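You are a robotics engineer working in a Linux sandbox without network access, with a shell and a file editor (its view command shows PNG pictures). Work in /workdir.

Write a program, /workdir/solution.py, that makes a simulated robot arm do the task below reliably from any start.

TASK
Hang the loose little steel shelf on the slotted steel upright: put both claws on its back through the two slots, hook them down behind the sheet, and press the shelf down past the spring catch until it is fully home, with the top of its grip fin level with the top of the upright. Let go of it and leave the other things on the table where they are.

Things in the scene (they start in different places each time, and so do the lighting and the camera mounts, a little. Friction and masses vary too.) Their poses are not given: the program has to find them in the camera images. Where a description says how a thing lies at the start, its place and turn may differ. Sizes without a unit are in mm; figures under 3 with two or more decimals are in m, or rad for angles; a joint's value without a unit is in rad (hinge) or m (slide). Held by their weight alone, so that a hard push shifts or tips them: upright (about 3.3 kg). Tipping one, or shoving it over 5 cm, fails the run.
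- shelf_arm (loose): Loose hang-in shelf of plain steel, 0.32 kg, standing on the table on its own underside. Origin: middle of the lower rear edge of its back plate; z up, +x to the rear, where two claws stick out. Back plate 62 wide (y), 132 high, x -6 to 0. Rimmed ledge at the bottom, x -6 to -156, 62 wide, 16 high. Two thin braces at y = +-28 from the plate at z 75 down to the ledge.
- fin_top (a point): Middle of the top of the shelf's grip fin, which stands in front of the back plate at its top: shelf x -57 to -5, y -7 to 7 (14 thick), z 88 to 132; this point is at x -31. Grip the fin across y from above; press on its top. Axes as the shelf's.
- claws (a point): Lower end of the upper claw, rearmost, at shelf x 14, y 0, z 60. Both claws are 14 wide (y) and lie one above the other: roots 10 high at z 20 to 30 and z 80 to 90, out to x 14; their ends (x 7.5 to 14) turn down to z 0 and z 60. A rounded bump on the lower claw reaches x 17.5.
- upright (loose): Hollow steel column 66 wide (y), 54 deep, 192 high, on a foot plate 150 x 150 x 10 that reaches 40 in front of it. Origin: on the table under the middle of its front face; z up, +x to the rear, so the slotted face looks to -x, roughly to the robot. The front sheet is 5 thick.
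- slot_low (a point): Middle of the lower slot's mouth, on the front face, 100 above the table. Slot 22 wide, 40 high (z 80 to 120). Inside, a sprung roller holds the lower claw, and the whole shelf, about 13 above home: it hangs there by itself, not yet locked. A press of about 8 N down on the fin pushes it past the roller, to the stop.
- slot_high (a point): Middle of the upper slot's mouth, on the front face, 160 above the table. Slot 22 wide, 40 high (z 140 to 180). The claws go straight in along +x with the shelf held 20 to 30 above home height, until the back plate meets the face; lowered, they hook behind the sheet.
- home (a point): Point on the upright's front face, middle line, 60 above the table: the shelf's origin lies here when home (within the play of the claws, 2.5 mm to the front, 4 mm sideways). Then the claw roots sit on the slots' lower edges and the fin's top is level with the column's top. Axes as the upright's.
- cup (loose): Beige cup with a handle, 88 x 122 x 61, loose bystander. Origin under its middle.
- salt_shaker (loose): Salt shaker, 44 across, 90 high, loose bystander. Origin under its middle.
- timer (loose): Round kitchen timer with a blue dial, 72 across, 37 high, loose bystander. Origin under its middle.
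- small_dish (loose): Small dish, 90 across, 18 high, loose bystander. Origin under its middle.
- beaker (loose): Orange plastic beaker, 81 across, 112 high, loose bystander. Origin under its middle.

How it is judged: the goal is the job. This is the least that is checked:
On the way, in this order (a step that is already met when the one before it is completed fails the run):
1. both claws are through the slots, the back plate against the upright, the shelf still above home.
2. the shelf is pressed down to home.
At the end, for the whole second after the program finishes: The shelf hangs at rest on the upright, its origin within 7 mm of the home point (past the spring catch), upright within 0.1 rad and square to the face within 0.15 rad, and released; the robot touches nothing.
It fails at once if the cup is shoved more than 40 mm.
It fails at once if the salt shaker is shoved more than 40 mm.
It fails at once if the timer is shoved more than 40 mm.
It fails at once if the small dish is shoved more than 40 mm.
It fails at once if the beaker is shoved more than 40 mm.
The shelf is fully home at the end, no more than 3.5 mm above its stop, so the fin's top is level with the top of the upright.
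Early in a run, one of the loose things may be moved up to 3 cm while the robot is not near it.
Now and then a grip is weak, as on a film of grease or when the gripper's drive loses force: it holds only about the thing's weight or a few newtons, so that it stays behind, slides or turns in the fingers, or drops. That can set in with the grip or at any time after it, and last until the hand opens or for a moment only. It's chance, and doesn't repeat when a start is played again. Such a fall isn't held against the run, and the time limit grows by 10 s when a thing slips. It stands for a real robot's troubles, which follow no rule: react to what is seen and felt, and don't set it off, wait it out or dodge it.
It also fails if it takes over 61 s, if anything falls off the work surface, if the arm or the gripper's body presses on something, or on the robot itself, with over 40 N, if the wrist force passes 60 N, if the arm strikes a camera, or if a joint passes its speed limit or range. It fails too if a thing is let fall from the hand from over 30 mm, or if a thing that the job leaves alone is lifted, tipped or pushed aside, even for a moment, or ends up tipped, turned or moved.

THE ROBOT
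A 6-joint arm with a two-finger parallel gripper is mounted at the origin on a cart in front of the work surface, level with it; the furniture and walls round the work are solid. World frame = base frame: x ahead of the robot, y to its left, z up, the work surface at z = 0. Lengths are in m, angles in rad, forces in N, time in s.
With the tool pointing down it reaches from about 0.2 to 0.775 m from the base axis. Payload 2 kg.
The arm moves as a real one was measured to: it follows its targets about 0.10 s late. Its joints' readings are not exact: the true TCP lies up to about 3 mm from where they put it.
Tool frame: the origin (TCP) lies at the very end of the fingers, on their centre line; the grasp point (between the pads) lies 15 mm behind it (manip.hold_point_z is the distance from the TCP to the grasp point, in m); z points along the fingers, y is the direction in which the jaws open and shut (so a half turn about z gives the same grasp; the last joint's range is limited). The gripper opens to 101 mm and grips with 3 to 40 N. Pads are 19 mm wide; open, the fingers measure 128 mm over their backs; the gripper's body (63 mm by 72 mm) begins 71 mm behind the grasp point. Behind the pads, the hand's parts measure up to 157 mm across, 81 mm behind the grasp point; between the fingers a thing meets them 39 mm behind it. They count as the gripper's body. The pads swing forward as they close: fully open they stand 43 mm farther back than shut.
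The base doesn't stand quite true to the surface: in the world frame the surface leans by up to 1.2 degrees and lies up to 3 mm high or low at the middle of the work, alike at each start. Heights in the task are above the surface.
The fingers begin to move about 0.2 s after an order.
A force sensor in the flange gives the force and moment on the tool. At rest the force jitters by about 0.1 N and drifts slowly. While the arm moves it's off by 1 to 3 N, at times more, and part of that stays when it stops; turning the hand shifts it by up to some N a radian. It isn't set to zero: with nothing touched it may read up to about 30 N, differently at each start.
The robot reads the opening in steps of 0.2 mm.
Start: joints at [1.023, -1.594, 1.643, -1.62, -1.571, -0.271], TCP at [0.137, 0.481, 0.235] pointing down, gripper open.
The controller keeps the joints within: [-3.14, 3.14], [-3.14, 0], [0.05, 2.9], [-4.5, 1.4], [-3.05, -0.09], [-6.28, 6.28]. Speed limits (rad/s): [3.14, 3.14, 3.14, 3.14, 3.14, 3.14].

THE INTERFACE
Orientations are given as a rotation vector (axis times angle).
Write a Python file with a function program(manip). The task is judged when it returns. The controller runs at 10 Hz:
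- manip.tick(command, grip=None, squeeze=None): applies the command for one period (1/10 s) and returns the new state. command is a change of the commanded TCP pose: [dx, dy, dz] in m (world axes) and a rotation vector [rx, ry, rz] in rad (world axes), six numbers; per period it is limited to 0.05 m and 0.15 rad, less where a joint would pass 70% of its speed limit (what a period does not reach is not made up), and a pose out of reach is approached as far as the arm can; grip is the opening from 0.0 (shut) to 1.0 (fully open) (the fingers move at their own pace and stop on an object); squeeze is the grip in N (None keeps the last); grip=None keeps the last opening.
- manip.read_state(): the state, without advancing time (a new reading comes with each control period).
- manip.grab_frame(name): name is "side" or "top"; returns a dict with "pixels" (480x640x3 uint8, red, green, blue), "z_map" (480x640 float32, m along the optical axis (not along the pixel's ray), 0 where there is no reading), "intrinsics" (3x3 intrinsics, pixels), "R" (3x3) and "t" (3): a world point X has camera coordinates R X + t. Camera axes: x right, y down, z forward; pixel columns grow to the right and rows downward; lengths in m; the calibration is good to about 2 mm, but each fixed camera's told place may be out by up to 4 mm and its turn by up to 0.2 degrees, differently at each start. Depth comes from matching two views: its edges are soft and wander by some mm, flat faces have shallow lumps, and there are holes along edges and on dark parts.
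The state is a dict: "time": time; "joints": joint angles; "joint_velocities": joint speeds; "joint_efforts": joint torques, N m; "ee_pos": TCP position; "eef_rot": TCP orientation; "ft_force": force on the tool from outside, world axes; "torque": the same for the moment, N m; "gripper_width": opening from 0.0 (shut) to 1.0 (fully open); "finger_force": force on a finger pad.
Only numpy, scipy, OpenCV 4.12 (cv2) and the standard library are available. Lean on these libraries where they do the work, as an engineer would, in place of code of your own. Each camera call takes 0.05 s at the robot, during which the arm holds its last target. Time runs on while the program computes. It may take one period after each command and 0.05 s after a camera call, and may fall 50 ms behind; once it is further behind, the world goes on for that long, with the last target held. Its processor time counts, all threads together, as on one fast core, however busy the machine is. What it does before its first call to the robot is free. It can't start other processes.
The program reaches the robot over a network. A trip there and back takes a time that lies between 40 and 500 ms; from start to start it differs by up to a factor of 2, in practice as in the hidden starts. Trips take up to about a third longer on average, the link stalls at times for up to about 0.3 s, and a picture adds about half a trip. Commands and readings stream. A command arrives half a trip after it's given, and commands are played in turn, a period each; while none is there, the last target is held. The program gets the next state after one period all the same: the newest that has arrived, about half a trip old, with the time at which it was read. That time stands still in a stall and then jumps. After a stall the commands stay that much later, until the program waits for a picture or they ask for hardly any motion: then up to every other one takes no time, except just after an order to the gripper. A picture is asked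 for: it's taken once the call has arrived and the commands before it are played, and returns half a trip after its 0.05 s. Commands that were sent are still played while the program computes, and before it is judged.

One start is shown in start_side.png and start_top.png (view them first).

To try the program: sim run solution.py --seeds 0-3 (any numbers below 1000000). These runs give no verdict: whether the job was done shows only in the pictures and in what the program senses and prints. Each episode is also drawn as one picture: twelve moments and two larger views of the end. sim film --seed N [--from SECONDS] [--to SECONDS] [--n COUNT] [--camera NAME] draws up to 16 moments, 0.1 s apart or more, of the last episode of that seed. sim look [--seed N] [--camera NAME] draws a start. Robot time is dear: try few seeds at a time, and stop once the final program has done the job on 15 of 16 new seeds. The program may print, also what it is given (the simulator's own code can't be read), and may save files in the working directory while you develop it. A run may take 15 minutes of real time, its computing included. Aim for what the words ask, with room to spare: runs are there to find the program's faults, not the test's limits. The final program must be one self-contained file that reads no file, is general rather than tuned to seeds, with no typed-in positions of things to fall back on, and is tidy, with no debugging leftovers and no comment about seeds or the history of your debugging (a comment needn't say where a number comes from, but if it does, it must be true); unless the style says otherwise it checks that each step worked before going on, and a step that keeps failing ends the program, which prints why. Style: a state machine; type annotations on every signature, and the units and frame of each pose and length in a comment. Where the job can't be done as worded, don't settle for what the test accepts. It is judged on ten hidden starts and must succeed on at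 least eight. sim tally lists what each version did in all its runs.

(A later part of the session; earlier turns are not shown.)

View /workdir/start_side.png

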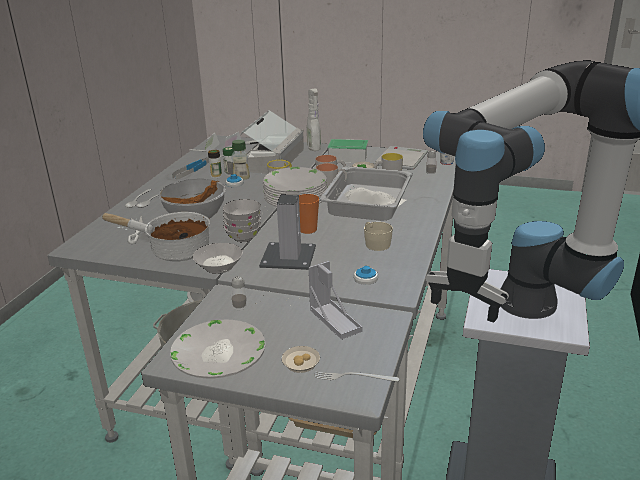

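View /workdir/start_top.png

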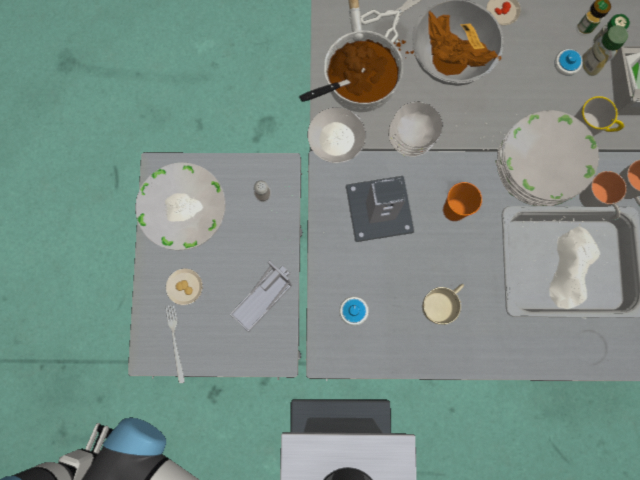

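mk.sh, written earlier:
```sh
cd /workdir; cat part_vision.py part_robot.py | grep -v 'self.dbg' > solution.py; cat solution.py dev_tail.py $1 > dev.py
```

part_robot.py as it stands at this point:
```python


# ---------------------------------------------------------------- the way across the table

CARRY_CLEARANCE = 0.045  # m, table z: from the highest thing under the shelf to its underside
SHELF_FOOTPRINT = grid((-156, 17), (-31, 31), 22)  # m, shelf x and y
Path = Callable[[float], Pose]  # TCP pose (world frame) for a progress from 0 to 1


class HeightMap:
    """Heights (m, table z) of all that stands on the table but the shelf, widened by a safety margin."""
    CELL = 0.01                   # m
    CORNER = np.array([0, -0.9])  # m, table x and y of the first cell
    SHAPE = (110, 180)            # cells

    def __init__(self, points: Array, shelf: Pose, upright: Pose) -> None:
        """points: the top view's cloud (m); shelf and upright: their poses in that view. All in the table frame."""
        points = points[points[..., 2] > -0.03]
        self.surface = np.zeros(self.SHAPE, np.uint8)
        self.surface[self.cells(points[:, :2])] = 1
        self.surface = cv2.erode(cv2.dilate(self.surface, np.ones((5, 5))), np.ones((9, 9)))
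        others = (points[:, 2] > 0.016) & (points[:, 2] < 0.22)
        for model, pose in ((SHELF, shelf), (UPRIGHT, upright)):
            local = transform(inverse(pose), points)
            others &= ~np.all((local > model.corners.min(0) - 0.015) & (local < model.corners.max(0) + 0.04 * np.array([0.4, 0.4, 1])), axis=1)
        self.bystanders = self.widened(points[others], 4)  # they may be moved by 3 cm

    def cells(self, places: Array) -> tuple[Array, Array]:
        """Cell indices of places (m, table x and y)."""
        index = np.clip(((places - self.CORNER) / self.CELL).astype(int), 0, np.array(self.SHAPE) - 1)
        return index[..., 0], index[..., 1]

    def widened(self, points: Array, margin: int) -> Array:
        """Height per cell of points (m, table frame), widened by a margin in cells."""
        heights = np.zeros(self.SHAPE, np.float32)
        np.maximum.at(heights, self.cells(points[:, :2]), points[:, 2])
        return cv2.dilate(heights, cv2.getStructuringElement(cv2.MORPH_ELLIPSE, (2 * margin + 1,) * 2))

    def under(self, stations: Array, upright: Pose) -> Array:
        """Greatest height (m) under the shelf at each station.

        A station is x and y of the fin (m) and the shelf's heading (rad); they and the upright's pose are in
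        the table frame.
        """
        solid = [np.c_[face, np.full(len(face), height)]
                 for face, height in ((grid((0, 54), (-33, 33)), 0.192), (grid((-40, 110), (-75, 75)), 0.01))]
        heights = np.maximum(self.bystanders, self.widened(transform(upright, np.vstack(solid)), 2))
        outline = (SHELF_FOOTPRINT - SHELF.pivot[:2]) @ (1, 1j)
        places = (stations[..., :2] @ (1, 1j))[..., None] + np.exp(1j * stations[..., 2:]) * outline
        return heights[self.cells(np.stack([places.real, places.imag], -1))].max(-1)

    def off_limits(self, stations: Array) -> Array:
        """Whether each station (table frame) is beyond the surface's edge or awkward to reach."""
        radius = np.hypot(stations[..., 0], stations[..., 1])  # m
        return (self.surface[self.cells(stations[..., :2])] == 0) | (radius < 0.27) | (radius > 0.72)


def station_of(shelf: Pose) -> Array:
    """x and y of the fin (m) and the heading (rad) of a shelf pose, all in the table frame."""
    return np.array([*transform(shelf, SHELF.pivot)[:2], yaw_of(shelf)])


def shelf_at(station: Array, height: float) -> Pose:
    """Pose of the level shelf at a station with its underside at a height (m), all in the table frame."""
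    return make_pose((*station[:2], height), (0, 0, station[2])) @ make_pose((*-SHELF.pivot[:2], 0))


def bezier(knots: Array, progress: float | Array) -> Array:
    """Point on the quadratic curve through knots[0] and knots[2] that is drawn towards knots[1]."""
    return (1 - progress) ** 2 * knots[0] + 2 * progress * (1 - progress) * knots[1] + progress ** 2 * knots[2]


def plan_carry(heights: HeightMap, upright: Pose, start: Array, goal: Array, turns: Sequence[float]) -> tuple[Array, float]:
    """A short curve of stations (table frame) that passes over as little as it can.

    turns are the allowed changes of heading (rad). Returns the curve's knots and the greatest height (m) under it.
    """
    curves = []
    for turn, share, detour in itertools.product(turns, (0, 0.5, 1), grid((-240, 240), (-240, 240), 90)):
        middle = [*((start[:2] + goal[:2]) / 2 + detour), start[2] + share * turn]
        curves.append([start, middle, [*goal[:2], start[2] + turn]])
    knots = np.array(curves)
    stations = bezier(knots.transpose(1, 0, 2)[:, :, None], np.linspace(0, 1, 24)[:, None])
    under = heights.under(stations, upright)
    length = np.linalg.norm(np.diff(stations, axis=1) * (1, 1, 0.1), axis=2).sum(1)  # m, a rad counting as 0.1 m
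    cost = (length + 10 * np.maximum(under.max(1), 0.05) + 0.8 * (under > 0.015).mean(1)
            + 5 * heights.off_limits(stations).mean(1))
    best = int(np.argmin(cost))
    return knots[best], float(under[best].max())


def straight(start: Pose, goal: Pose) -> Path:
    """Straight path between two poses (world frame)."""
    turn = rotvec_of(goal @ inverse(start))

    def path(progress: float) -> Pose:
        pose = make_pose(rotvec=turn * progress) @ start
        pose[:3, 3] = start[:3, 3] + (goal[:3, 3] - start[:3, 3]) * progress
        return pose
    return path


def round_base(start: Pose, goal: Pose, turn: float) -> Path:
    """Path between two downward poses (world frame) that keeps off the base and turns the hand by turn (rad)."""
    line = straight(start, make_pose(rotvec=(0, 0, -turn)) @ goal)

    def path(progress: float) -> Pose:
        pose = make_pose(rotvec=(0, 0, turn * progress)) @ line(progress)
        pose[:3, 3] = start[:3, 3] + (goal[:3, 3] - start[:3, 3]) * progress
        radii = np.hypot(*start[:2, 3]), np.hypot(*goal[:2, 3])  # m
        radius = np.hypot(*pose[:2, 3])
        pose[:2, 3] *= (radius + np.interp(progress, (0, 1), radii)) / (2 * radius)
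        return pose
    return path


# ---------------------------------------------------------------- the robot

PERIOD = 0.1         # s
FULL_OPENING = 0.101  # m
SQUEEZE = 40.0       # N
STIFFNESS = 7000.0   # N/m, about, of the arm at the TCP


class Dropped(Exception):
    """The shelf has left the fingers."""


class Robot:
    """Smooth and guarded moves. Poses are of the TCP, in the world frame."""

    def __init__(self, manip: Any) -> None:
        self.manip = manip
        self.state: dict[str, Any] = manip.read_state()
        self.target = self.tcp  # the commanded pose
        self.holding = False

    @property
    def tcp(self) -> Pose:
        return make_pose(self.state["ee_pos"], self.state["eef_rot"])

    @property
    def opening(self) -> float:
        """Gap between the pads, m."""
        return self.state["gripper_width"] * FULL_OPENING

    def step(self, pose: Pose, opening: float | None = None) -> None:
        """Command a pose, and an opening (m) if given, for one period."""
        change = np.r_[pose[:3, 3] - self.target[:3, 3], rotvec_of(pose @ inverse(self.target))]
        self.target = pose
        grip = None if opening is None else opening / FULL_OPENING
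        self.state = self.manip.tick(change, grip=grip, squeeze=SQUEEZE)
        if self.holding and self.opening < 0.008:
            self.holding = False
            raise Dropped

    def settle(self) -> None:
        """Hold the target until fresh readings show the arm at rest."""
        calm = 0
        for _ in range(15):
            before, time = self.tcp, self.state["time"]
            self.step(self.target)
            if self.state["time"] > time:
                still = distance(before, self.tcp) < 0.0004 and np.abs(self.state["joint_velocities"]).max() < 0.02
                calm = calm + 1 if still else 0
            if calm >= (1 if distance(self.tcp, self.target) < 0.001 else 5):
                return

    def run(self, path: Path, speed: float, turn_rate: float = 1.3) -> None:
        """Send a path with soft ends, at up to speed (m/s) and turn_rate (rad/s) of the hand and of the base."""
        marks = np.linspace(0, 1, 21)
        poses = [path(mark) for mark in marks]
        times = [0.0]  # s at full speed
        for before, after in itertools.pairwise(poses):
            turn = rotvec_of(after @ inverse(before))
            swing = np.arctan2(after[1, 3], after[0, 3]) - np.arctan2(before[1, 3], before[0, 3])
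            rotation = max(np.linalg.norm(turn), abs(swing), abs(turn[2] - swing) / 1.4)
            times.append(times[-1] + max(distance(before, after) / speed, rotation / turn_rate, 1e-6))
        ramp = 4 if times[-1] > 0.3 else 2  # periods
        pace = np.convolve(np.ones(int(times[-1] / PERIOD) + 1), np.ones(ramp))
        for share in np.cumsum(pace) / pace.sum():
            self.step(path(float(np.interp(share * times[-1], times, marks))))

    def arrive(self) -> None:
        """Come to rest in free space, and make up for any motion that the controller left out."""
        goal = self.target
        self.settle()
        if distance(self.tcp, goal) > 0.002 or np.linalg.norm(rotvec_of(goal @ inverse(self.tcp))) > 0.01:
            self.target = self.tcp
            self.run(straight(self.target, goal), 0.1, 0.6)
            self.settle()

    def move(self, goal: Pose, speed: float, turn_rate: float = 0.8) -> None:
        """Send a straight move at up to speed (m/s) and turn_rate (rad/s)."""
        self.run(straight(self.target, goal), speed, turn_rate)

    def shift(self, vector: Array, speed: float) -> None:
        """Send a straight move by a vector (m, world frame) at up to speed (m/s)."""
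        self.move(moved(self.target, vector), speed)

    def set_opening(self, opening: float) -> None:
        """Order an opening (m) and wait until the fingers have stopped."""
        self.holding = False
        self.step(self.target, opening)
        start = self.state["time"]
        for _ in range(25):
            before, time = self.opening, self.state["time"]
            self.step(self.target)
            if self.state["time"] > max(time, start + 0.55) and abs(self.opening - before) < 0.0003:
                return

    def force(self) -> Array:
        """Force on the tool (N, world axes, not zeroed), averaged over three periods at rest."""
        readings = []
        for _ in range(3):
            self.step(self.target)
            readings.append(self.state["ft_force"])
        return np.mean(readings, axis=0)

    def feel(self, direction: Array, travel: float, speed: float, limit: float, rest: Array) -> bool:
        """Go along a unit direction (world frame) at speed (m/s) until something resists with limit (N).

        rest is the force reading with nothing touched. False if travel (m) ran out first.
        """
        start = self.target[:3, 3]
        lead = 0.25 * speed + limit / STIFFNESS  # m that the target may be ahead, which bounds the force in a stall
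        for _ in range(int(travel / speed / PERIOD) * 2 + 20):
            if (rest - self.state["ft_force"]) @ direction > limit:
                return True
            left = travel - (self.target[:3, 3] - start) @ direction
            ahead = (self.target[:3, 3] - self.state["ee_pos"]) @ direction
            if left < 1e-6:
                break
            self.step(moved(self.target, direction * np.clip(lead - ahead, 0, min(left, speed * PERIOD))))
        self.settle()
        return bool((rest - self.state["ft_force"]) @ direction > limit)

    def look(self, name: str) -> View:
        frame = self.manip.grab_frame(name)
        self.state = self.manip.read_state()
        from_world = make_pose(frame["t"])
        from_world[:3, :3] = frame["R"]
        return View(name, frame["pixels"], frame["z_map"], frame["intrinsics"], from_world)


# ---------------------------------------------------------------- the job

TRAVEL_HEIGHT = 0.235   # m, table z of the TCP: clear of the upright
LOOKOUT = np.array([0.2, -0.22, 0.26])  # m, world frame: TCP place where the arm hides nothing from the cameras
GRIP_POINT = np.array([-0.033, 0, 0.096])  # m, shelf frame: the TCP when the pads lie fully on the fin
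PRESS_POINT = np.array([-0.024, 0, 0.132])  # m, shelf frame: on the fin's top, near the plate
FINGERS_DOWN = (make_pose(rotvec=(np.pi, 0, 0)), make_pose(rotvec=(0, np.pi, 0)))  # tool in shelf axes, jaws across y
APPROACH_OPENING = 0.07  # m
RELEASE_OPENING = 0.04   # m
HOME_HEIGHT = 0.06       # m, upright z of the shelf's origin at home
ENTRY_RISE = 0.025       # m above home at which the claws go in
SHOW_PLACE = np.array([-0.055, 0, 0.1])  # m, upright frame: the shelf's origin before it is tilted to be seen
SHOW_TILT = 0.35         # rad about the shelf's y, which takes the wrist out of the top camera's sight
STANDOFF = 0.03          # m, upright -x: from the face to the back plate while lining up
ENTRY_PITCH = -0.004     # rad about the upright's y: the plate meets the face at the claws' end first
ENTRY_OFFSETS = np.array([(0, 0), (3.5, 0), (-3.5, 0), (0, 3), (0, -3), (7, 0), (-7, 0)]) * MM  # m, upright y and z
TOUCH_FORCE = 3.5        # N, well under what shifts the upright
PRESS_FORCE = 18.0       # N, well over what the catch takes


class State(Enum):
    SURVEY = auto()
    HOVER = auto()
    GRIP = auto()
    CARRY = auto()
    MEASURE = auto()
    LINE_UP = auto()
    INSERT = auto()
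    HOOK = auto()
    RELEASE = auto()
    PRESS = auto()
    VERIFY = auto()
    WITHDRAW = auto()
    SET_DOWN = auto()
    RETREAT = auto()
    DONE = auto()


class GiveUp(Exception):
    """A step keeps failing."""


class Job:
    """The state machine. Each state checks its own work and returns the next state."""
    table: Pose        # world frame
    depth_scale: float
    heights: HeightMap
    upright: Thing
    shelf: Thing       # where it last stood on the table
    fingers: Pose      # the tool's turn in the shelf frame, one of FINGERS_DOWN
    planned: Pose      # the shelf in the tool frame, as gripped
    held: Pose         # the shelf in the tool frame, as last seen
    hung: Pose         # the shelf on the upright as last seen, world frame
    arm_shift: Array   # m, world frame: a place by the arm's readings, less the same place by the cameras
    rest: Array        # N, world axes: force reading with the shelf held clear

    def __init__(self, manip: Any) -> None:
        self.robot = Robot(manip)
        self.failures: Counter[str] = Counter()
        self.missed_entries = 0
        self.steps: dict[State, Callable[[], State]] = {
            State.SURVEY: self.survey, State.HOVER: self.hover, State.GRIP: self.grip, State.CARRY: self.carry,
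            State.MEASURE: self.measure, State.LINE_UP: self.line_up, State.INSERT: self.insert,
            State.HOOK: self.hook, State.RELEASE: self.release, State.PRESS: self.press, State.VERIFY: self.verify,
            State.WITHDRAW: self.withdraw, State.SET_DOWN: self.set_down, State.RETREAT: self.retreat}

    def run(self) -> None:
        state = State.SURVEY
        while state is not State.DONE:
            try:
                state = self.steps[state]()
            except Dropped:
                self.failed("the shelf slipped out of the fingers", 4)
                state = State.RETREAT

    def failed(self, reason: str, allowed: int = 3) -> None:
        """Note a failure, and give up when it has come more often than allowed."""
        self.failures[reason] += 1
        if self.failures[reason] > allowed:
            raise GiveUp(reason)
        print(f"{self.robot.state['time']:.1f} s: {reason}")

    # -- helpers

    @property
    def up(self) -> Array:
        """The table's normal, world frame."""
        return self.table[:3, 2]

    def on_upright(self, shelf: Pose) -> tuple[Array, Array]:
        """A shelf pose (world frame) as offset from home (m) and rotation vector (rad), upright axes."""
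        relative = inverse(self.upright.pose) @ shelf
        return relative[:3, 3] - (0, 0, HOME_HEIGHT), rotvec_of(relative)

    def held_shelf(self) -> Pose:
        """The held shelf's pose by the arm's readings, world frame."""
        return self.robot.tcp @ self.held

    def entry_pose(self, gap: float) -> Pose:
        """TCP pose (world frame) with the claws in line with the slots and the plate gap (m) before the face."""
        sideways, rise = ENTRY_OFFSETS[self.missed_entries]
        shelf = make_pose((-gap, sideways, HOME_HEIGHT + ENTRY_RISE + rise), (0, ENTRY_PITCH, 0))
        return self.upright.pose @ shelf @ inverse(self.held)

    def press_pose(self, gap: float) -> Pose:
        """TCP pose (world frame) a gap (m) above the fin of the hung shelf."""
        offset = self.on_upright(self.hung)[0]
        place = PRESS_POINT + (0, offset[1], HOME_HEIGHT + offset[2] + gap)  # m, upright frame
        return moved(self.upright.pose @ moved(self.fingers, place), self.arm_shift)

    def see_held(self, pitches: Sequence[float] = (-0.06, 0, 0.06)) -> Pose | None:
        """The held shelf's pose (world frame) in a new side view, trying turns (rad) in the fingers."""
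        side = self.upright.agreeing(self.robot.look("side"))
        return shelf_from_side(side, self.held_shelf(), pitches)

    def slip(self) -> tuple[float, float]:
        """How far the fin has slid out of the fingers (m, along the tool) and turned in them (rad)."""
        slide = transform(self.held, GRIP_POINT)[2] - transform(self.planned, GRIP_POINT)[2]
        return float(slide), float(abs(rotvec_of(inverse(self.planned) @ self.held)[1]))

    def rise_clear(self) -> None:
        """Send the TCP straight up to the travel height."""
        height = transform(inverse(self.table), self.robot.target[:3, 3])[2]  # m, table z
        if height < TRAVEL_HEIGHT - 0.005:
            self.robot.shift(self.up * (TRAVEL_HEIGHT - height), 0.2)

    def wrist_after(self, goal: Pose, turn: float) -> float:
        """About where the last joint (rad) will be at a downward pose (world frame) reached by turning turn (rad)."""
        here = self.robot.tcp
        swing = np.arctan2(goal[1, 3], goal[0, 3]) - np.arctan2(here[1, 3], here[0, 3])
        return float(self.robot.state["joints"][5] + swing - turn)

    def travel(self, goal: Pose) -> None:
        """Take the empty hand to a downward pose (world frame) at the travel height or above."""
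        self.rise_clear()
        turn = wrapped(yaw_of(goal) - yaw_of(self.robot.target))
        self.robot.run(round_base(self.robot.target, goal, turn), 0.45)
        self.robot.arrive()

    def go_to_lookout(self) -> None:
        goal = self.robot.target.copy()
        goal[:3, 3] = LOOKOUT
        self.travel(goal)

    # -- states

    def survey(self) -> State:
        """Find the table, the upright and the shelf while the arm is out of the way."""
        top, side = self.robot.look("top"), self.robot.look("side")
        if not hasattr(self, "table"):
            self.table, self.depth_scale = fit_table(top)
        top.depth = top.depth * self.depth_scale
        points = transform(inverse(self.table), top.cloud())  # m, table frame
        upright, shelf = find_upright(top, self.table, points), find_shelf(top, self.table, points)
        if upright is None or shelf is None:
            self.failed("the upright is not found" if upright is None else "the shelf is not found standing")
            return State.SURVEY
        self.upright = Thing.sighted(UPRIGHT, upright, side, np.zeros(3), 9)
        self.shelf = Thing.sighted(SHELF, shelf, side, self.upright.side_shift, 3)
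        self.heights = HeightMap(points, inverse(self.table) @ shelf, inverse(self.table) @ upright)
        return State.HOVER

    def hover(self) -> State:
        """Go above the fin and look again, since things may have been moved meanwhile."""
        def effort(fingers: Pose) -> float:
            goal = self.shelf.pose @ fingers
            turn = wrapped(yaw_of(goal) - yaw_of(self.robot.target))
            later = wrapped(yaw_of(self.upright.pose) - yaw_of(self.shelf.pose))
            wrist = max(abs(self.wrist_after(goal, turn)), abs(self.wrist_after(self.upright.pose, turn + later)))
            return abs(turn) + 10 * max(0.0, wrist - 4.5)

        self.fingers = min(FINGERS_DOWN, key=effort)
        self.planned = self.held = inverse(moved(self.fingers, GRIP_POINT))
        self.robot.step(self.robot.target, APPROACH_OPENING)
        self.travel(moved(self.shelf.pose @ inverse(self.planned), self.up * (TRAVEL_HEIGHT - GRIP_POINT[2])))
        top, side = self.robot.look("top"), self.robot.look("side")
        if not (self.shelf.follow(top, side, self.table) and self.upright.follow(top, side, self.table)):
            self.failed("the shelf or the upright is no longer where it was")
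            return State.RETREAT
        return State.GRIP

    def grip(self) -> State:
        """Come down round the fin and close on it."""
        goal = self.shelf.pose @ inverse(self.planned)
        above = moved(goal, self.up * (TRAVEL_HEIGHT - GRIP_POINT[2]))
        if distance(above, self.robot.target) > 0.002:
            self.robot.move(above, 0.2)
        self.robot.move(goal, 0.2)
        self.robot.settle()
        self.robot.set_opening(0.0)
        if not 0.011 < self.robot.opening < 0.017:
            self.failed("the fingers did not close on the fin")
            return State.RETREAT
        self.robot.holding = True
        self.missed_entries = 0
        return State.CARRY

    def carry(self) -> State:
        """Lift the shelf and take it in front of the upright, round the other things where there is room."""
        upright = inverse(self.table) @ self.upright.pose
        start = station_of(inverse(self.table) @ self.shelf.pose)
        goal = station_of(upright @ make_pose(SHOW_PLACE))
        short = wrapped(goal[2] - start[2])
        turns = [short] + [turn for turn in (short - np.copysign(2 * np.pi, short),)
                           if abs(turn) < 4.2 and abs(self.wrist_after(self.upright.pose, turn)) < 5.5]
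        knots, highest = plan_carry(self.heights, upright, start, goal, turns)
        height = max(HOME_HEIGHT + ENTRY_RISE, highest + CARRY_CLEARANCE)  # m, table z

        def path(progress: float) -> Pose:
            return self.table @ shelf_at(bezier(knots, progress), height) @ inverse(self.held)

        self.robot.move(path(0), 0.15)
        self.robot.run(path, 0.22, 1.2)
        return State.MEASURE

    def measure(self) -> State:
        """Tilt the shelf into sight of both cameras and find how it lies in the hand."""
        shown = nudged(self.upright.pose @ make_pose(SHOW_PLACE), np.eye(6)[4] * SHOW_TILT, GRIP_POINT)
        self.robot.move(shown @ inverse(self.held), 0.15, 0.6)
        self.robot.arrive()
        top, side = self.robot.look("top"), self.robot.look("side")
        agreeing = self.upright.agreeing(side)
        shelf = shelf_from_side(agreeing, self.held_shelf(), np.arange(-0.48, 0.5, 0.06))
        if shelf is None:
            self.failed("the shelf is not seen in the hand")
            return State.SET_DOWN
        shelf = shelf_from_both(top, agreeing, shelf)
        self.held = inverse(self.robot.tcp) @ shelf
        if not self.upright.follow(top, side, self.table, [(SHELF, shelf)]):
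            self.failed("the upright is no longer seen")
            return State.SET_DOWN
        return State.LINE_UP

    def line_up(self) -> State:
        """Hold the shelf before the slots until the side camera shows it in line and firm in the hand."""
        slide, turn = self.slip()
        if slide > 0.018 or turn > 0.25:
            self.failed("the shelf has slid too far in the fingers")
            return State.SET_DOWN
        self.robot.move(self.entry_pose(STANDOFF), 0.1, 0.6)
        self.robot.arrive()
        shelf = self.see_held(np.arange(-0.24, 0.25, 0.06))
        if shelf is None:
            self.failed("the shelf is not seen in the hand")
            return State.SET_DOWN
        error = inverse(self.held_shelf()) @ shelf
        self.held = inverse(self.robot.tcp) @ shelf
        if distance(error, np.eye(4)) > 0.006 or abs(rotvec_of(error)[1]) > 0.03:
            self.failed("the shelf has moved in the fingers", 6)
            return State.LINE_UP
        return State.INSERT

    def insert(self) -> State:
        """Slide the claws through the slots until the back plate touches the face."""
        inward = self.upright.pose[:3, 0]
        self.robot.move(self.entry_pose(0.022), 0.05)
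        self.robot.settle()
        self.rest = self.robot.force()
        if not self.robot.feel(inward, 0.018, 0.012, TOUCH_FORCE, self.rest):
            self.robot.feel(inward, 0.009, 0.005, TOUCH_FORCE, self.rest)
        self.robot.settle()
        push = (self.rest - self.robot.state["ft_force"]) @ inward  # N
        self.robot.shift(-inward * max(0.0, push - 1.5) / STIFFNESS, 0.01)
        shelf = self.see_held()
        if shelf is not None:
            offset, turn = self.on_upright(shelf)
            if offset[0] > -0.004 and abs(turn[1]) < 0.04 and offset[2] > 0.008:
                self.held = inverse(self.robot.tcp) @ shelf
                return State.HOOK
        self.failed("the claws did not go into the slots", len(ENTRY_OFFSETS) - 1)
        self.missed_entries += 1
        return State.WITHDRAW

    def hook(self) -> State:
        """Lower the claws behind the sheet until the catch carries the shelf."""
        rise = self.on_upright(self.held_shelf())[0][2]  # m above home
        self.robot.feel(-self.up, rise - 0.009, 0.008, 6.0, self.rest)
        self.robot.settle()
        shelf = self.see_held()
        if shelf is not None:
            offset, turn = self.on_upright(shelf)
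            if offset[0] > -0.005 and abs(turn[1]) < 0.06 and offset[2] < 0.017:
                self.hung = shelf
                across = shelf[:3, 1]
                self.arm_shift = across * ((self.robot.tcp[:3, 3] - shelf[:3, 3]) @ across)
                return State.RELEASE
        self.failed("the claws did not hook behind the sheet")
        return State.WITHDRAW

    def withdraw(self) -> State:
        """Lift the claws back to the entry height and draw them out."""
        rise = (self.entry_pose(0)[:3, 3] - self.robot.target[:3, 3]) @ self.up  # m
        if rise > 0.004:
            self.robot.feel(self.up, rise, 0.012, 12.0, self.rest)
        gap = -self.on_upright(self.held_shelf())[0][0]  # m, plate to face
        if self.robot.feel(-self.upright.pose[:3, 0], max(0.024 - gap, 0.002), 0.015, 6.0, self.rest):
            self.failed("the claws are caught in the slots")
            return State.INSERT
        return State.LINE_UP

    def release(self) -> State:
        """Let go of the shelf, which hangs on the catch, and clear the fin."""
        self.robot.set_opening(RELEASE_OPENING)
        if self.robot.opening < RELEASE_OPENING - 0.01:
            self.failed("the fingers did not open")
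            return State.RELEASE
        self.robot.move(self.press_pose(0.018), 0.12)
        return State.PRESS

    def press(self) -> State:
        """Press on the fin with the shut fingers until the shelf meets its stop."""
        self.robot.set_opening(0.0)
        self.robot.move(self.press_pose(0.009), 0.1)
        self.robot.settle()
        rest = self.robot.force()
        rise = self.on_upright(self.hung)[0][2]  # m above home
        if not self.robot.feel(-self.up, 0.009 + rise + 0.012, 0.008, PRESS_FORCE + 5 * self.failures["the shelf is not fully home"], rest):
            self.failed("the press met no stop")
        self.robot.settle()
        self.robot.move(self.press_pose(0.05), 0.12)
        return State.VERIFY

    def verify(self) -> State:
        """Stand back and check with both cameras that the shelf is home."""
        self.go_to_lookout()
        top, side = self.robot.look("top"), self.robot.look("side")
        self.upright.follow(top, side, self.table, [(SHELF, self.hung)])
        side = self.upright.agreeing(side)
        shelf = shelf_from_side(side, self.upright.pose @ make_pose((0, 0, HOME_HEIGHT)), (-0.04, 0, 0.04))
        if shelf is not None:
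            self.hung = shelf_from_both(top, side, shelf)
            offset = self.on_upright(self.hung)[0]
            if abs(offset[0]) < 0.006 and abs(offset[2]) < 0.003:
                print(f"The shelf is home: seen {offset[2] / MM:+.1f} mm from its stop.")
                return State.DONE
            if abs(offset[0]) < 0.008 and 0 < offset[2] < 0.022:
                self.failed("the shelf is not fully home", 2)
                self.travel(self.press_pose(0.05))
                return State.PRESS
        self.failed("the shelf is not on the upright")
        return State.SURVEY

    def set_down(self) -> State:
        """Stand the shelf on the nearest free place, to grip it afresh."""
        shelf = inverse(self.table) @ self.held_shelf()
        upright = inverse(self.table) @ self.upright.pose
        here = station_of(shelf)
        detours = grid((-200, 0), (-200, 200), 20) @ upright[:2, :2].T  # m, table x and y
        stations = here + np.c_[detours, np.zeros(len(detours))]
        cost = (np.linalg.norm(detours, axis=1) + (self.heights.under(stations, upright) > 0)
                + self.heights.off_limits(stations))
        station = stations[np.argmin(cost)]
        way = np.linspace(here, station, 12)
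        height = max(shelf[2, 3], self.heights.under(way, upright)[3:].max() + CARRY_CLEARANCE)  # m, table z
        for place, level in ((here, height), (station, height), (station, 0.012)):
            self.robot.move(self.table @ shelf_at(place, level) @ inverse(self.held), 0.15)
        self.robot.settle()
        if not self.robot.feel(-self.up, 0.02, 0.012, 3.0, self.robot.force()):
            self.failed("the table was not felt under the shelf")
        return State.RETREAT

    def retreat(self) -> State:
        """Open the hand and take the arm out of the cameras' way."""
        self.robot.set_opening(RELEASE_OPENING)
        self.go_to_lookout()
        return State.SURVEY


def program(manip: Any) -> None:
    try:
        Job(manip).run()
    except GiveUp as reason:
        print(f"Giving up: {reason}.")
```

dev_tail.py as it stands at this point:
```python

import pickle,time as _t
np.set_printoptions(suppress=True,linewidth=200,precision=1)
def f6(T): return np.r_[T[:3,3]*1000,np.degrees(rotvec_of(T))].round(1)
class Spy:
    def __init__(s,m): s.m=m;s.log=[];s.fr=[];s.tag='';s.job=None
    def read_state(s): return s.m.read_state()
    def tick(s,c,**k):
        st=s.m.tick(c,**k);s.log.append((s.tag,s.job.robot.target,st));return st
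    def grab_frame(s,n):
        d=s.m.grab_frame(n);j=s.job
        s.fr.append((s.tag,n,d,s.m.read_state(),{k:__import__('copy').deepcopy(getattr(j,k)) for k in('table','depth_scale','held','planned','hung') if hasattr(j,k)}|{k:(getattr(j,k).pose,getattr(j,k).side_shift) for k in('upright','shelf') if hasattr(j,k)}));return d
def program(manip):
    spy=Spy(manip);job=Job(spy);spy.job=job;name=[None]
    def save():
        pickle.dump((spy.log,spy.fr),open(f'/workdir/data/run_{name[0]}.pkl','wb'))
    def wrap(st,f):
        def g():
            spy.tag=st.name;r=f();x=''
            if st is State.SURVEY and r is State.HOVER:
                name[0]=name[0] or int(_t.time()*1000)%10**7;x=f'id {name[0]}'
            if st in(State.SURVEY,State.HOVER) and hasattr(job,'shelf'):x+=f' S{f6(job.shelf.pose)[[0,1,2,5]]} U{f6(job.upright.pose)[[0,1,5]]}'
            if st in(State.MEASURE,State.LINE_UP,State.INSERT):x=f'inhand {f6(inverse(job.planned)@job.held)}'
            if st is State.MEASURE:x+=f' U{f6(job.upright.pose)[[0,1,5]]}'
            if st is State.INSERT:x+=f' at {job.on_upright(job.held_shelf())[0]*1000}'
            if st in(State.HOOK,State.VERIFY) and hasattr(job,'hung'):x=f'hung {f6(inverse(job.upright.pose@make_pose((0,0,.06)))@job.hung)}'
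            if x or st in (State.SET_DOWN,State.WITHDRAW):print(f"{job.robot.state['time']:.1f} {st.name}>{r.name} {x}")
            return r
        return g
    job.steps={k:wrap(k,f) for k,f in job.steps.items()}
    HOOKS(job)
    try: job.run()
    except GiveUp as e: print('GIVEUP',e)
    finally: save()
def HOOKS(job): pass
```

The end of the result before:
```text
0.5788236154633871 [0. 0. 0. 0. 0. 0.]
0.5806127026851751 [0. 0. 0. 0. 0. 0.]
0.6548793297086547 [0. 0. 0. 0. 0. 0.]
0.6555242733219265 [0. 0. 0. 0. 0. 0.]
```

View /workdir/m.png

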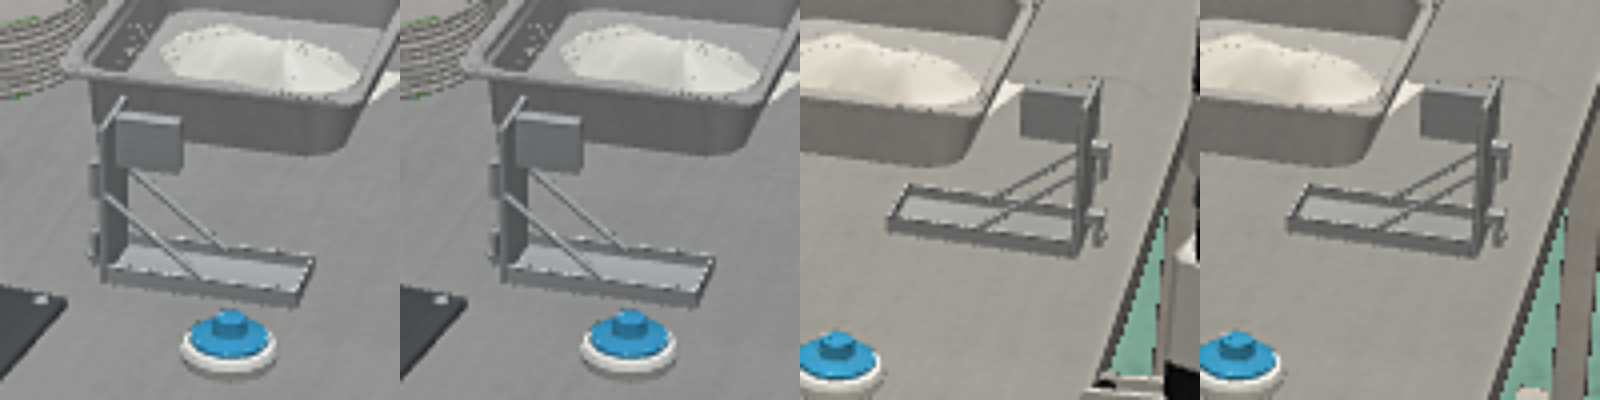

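```bash
cd /workdir; sim film --seed 1 --from 3.8 --to 4.9 --n 12 --camera side;  sim film --seed 0 --from 3.6 --to 4.7 --n 12 --camera top; ls -t pics | head -2
```

```text
picture: /workdir/pics/part_2_1.png
picture: /workdir/pics/part_3_0.png
part_3_0.png
part_2_1.png
```

```bash
cd /workdir; python3 -c "
import cv2,numpy as np
o=[]
for f,(x,y) in(('pics/part_2_1.png',(160,65)),('pics/part_3_0.png',(170,95))):
    im=cv2.imread(f);o.append(np.hstack([cv2.resize(im[r*225+y:r*225+y+60,c*300+x:c*300+x+55],None,fx=3,fy=3,interpolation=cv2.INTER_CUBIC) for r in range(3) for c in range(4)]))
cv2.imwrite('m.png',np.vstack(o))"
```

View /workdir/m.png

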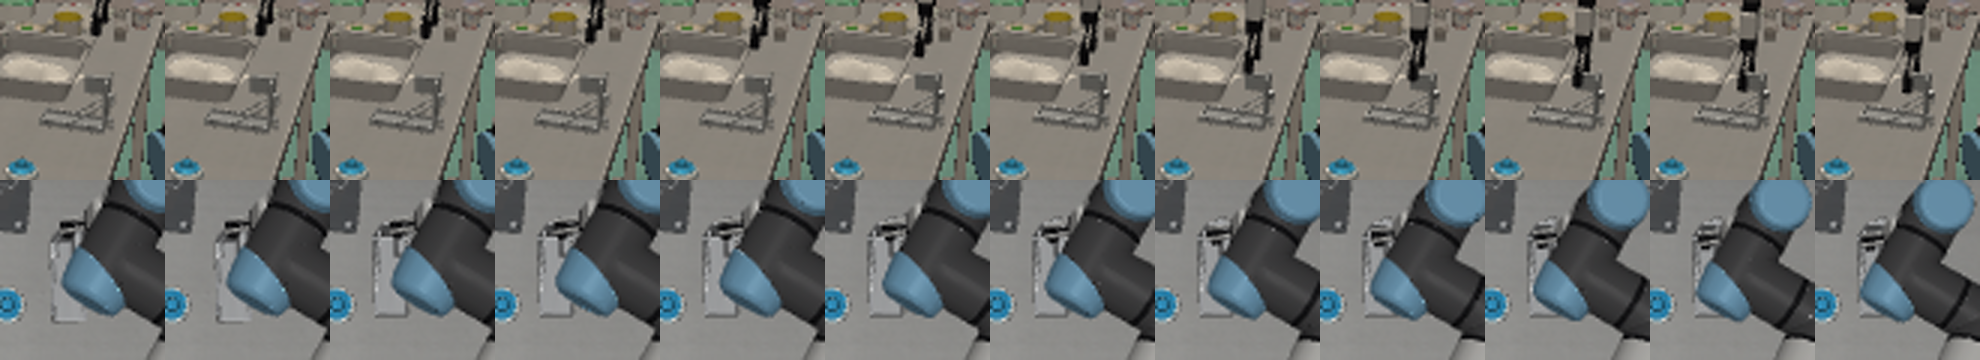

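```bash
cd /workdir; python3 - <<'E'
s=open('part_robot.py').read()
a=s.index('''        self.travel(moved(self.shelf.pose @ inverse(self.planned)''');b=s.index('''        self.robot.set_opening(0.0)
        if not 0.011''')
s=s[:a]+'''        self.travel(self.grip_pose(TRAVEL_HEIGHT - GRIP_POINT[2]))
        return State.DESCEND

    def descend(self) -> State:
        """Come down round the fin, looking just above it and again beside it, as it may have been moved."""
        for rise in (HOVER_RISE, 0.0):  # m above the grip
            for _ in range(3):
                self.robot.move(self.grip_pose(rise), 0.2)
                self.robot.arrive()
                before = self.shelf.pose
                if not self.shelf.follow(self.robot.look("top"), self.robot.look("side"), self.table):
                    self.failed("the shelf is no longer where it was")
                    return State.RETREAT
                if distance(before, self.shelf.pose) < 0.003:
                    break
        return State.GRIP

    def grip(self) -> State:
        """Close on the fin, and check by the opening that it is the fin."""
'''+s[b:]
s=s.replace('''"""Go above the fin and look again, since things may have been moved meanwhile."""''','''"""Go above the fin, with the hand turned the way that leaves the wrist room for the rest of the job."""''')
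s=s.replace("    GRIP = auto()","    DESCEND = auto()\n    GRIP = auto()")
s=s.replace("State.GRIP: self.grip, State.CARRY: self.carry,\n            State.MEASURE","State.DESCEND: self.descend, State.GRIP: self.grip,\n            State.CARRY: self.carry, State.MEASURE")
s=s.replace('''    def entry_pose(''','''    def grip_pose(self, rise: float) -> Pose:
        """TCP pose (world frame) a rise (m) above the grip on the standing shelf."""
        return moved(self.shelf.pose @ inverse(self.planned), self.up * rise)

    def entry_pose(''')
s=s.replace("APPROACH_OPENING = 0.07  # m","HOVER_RISE = 0.04        # m above the grip: the open fingers just clear the fin\nAPPROACH_OPENING = 0.075  # m")
s=s.replace('''        self.robot.set_opening(0.0)
        if not 0.011 < self.robot.opening < 0.017:
            self.failed("the fingers did not close on the fin")
            return State.RETREAT
''','''        self.robot.set_opening(0.0)
        if not 0.011 < self.robot.opening < 0.017:
            self.failed("the fingers did not close on the fin")
            return State.RETREAT
        self.upright.follow(self.robot.look("top"), self.robot.look("side"), self.table, [self.shelf.placed])
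''')
s=s.replace("PRESS_FORCE = 18.0 ","PRESS_FORCE = 16.0 ").replace("press_pose(0.009)","press_pose(0.012)").replace("0.009 + rise + 0.012","rise + 0.024").replace("press_pose(0.018)","press_pose(0.02)")
s=s.replace("abs(offset[2]) < 0.003","-0.007 < offset[2] < 0.003").replace("0.25 * speed","0.2 * speed")
open('part_robot.py','w').write(s)
s=open('dev_tail.py').read()
s=s.replace("(State.SURVEY,State.HOVER)","(State.SURVEY,State.GRIP)")
open('dev_tail.py','w').write(s)
E
sh mk.sh; sim run dev.py --seeds 2-7
```

```text
seed 2: ran (31.07 s, 1.02 s of it while the program computed)
  peaks (forces smoothed over 0.04 s; joint_speed as a share of its limit): {'wrist_N': 30.2, 'joint_speed': 0.39}
  printed:
    0.2 SURVEY>HOVER id 8001397 S[ 494.4 -242.2   -2.8  -15.3] U[628.8 -62.9 -11.8]
    6.8 GRIP>CARRY  S[ 494.4 -242.2   -2.8  -15.3] U[638.2 -35.6 -11.8]
    11.2 MEASURE>LINE_UP inhand [-0.1  2.3 -0.1 -0.  -0.2  0.1] U[638.2 -35.6 -11.8]
    12.8 LINE_UP>INSERT inhand [-0.3  2.3 -0.7 -0.  -0.1  0.1]
    17.4 INSERT>HOOK inhand [-0.7  2.3 -1.3 -0.   0.1  0.1] at [ 0.6  0.1 24. ]
    19.6 HOOK>RELEASE hung [-1.6  0.1 10.7 -0.   0.7  0. ]
    The shelf is home: seen -1.6 mm from its stop.
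    29.6 VERIFY>DONE hung [-0.5 -0.1 -1.6 -0.  -0.9  0.1]
seed 3: ran (31.29 s, 0.82 s of it while the program computed)
  peaks (forces smoothed over 0.04 s; joint_speed as a share of its limit): {'wrist_N': 30.44, 'joint_speed': 0.46}
  printed:
    0.2 SURVEY>HOVER id 8000889 S[ 454.7 -141.4   -1.4  110. ] U[597.9 -12.6   2.5]
    7.2 GRIP>CARRY  S[ 435.1 -142.1   -1.3  109.5] U[597.9 -12.6   2.5]
    11.7 MEASURE>LINE_UP inhand [ 5.3 -2.9 -1.3  0.  -0.2 -0. ] U[597.9 -12.6   2.5]
    13.2 LINE_UP>INSERT inhand [ 4.  -2.9 -1.7  0.   0.2 -0. ]
    18.2 INSERT>HOOK inhand [ 3.5 -2.9 -2.1  0.   0.6 -0. ] at [ 0.8  0.1 24. ]
    20.3 HOOK>RELEASE hung [-0.5 -0.  10.3 -0.   0.8 -0. ]
    The shelf is home: seen -2.3 mm from its stop.
    29.8 VERIFY>DONE hung [-0.2 -0.2 -2.3  0.  -0.5 -0.1]
seed 4: ran (32.55 s, 0.97 s of it while the program computed)
  peaks (forces smoothed over 0.04 s; joint_speed as a share of its limit): {'wrist_N': 26.61, 'joint_speed': 0.41}
  printed:
    0.2 SURVEY>HOVER id 8002551 S[ 511.1 -244.    -6.4  -11.3] U[662.7 -35.2 -12.3]
    8.2 GRIP>CARRY  S[ 502.8 -228.1   -6.   -11. ] U[662.7 -35.2 -12.3]
    12.6 MEASURE>LINE_UP inhand [ 1.2  2.9 -1.6 -0.   0.2 -0. ] U[662.7 -35.2 -12.3]
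    14.1 LINE_UP>INSERT inhand [-1.4  2.9 -0.5 -0.   0.5 -0. ]
    19.5 INSERT>HOOK inhand [-2.6  2.9 -1.4  0.   1.1 -0. ] at [ 0.   0.1 23.5]
    21.4 HOOK>RELEASE hung [-0.4  0.1 11.9 -0.   0.4  0. ]
    The shelf is home: seen -1.1 mm from its stop.
    31.1 VERIFY>DONE hung [-1.  -0.2 -1.1 -0.  -0.4  0. ]
seed 5: ran (34.24 s, 1.0 s of it while the program computed)
  peaks (forces smoothed over 0.04 s; joint_speed as a share of its limit): {'wrist_N': 27.38, 'joint_speed': 0.44}
  printed:
    0.2 SURVEY>HOVER id 8002281 S[ 576.2 -223.4   -3.4   -0.8] U[618.4  -7.9  -8.6]
    8.3 GRIP>CARRY  S[ 593.9 -235.3   -3.6    0.6] U[618.4  -7.9  -8.6]
    13.0 MEASURE>LINE_UP inhand [ 0.8 -0.2 -0.8 -0.   0.3 -0.1] U[618.4  -7.9  -8.6]
    14.6 LINE_UP>INSERT inhand [ 0.9 -0.2 -0.6 -0.   0.5 -0.1]
    20.8 INSERT>HOOK inhand [-0.3 -0.2 -1.4  0.   1.2 -0.1] at [ 0.9  0.1 23.5]
    22.8 HOOK>RELEASE hung [ 0.9  0.1 11.5 -0.   0.6  0. ]
    The shelf is home: seen -1.0 mm from its stop.
    32.7 VERIFY>DONE hung [-0.9  0.7 -1.   0.  -0.4  0. ]
seed 6: ran (31.22 s, 0.72 s of it while the program computed)
  peaks (forces smoothed over 0.04 s; joint_speed as a share of its limit): {'wrist_N': 35.49, 'joint_speed': 0.44}
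  printed:
    0.2 SURVEY>HOVER id 8041016 S[430.7 173.7   3.9 -92.5] U[646.7 -93.9  -1.4]
    6.1 GRIP>CARRY  S[430.7 173.7   3.9 -92.5] U[646.7 -93.9  -1.4]
    10.9 MEASURE>LINE_UP inhand [ 1.4  0.2 -1.   0.  -0.1 -0.3] U[646.7 -93.9  -1.4]
    12.6 LINE_UP>INSERT inhand [ 0.8  0.2 -0.6  0.  -0.1 -0.3]
    17.8 INSERT>HOOK inhand [ 0.3  0.2 -0.9  0.   0.1 -0.3] at [ 1.1  0.1 24.2]
    19.7 HOOK>RELEASE hung [ 0.1 -0.1 11.2 -0.   0.5 -0. ]
    The shelf is home: seen -2.5 mm from its stop.
    29.8 VERIFY>DONE hung [-0.   0.1 -2.5  0.  -0.7 -0. ]
seed 7: ran (30.4 s, 0.92 s of it while the program computed)
  peaks (forces smoothed over 0.04 s; joint_speed as a share of its limit): {'wrist_N': 25.36, 'joint_speed': 0.38}
  printed:
    0.2 SURVEY>HOVER id 8041300 S[509.  222.    2.6  11.5] U[624.1 -98.2   5.3]
    6.2 GRIP>CARRY  S[509.  222.    2.6  11.5] U[647.1 -90.2   5.5]
    10.6 MEASURE>LINE_UP inhand [ 1.7 -0.2 -0.2  0.   0.1 -0.2] U[647.1 -90.2   5.5]
    12.3 LINE_UP>INSERT inhand [ 0.4 -0.2 -0.3  0.   0.3 -0.2]
    17.5 INSERT>HOOK inhand [-0.4 -0.2 -1.2  0.   1.  -0.2] at [ 0.5  0.1 23.6]
    19.6 HOOK>RELEASE hung [-0.8 -0.1 10.2  0.   0.8 -0. ]
    The shelf is home: seen -1.6 mm from its stop.
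    29.0 VERIFY>DONE hung [-0.8  0.3 -1.6  0.  -0.5 -0. ]
seed 2 drawn, picture: /workdir/pics/film_14_2.png
seed 3 drawn, picture: /workdir/pics/film_14_3.png
seed 4 drawn, picture: /workdir/pics/film_14_4.png
seed 5 drawn, picture: /workdir/pics/film_14_5.png
seed 6 drawn, picture: /workdir/pics/film_14_6.png
seed 7 drawn, picture: /workdir/pics/film_14_7.png
6 run
```

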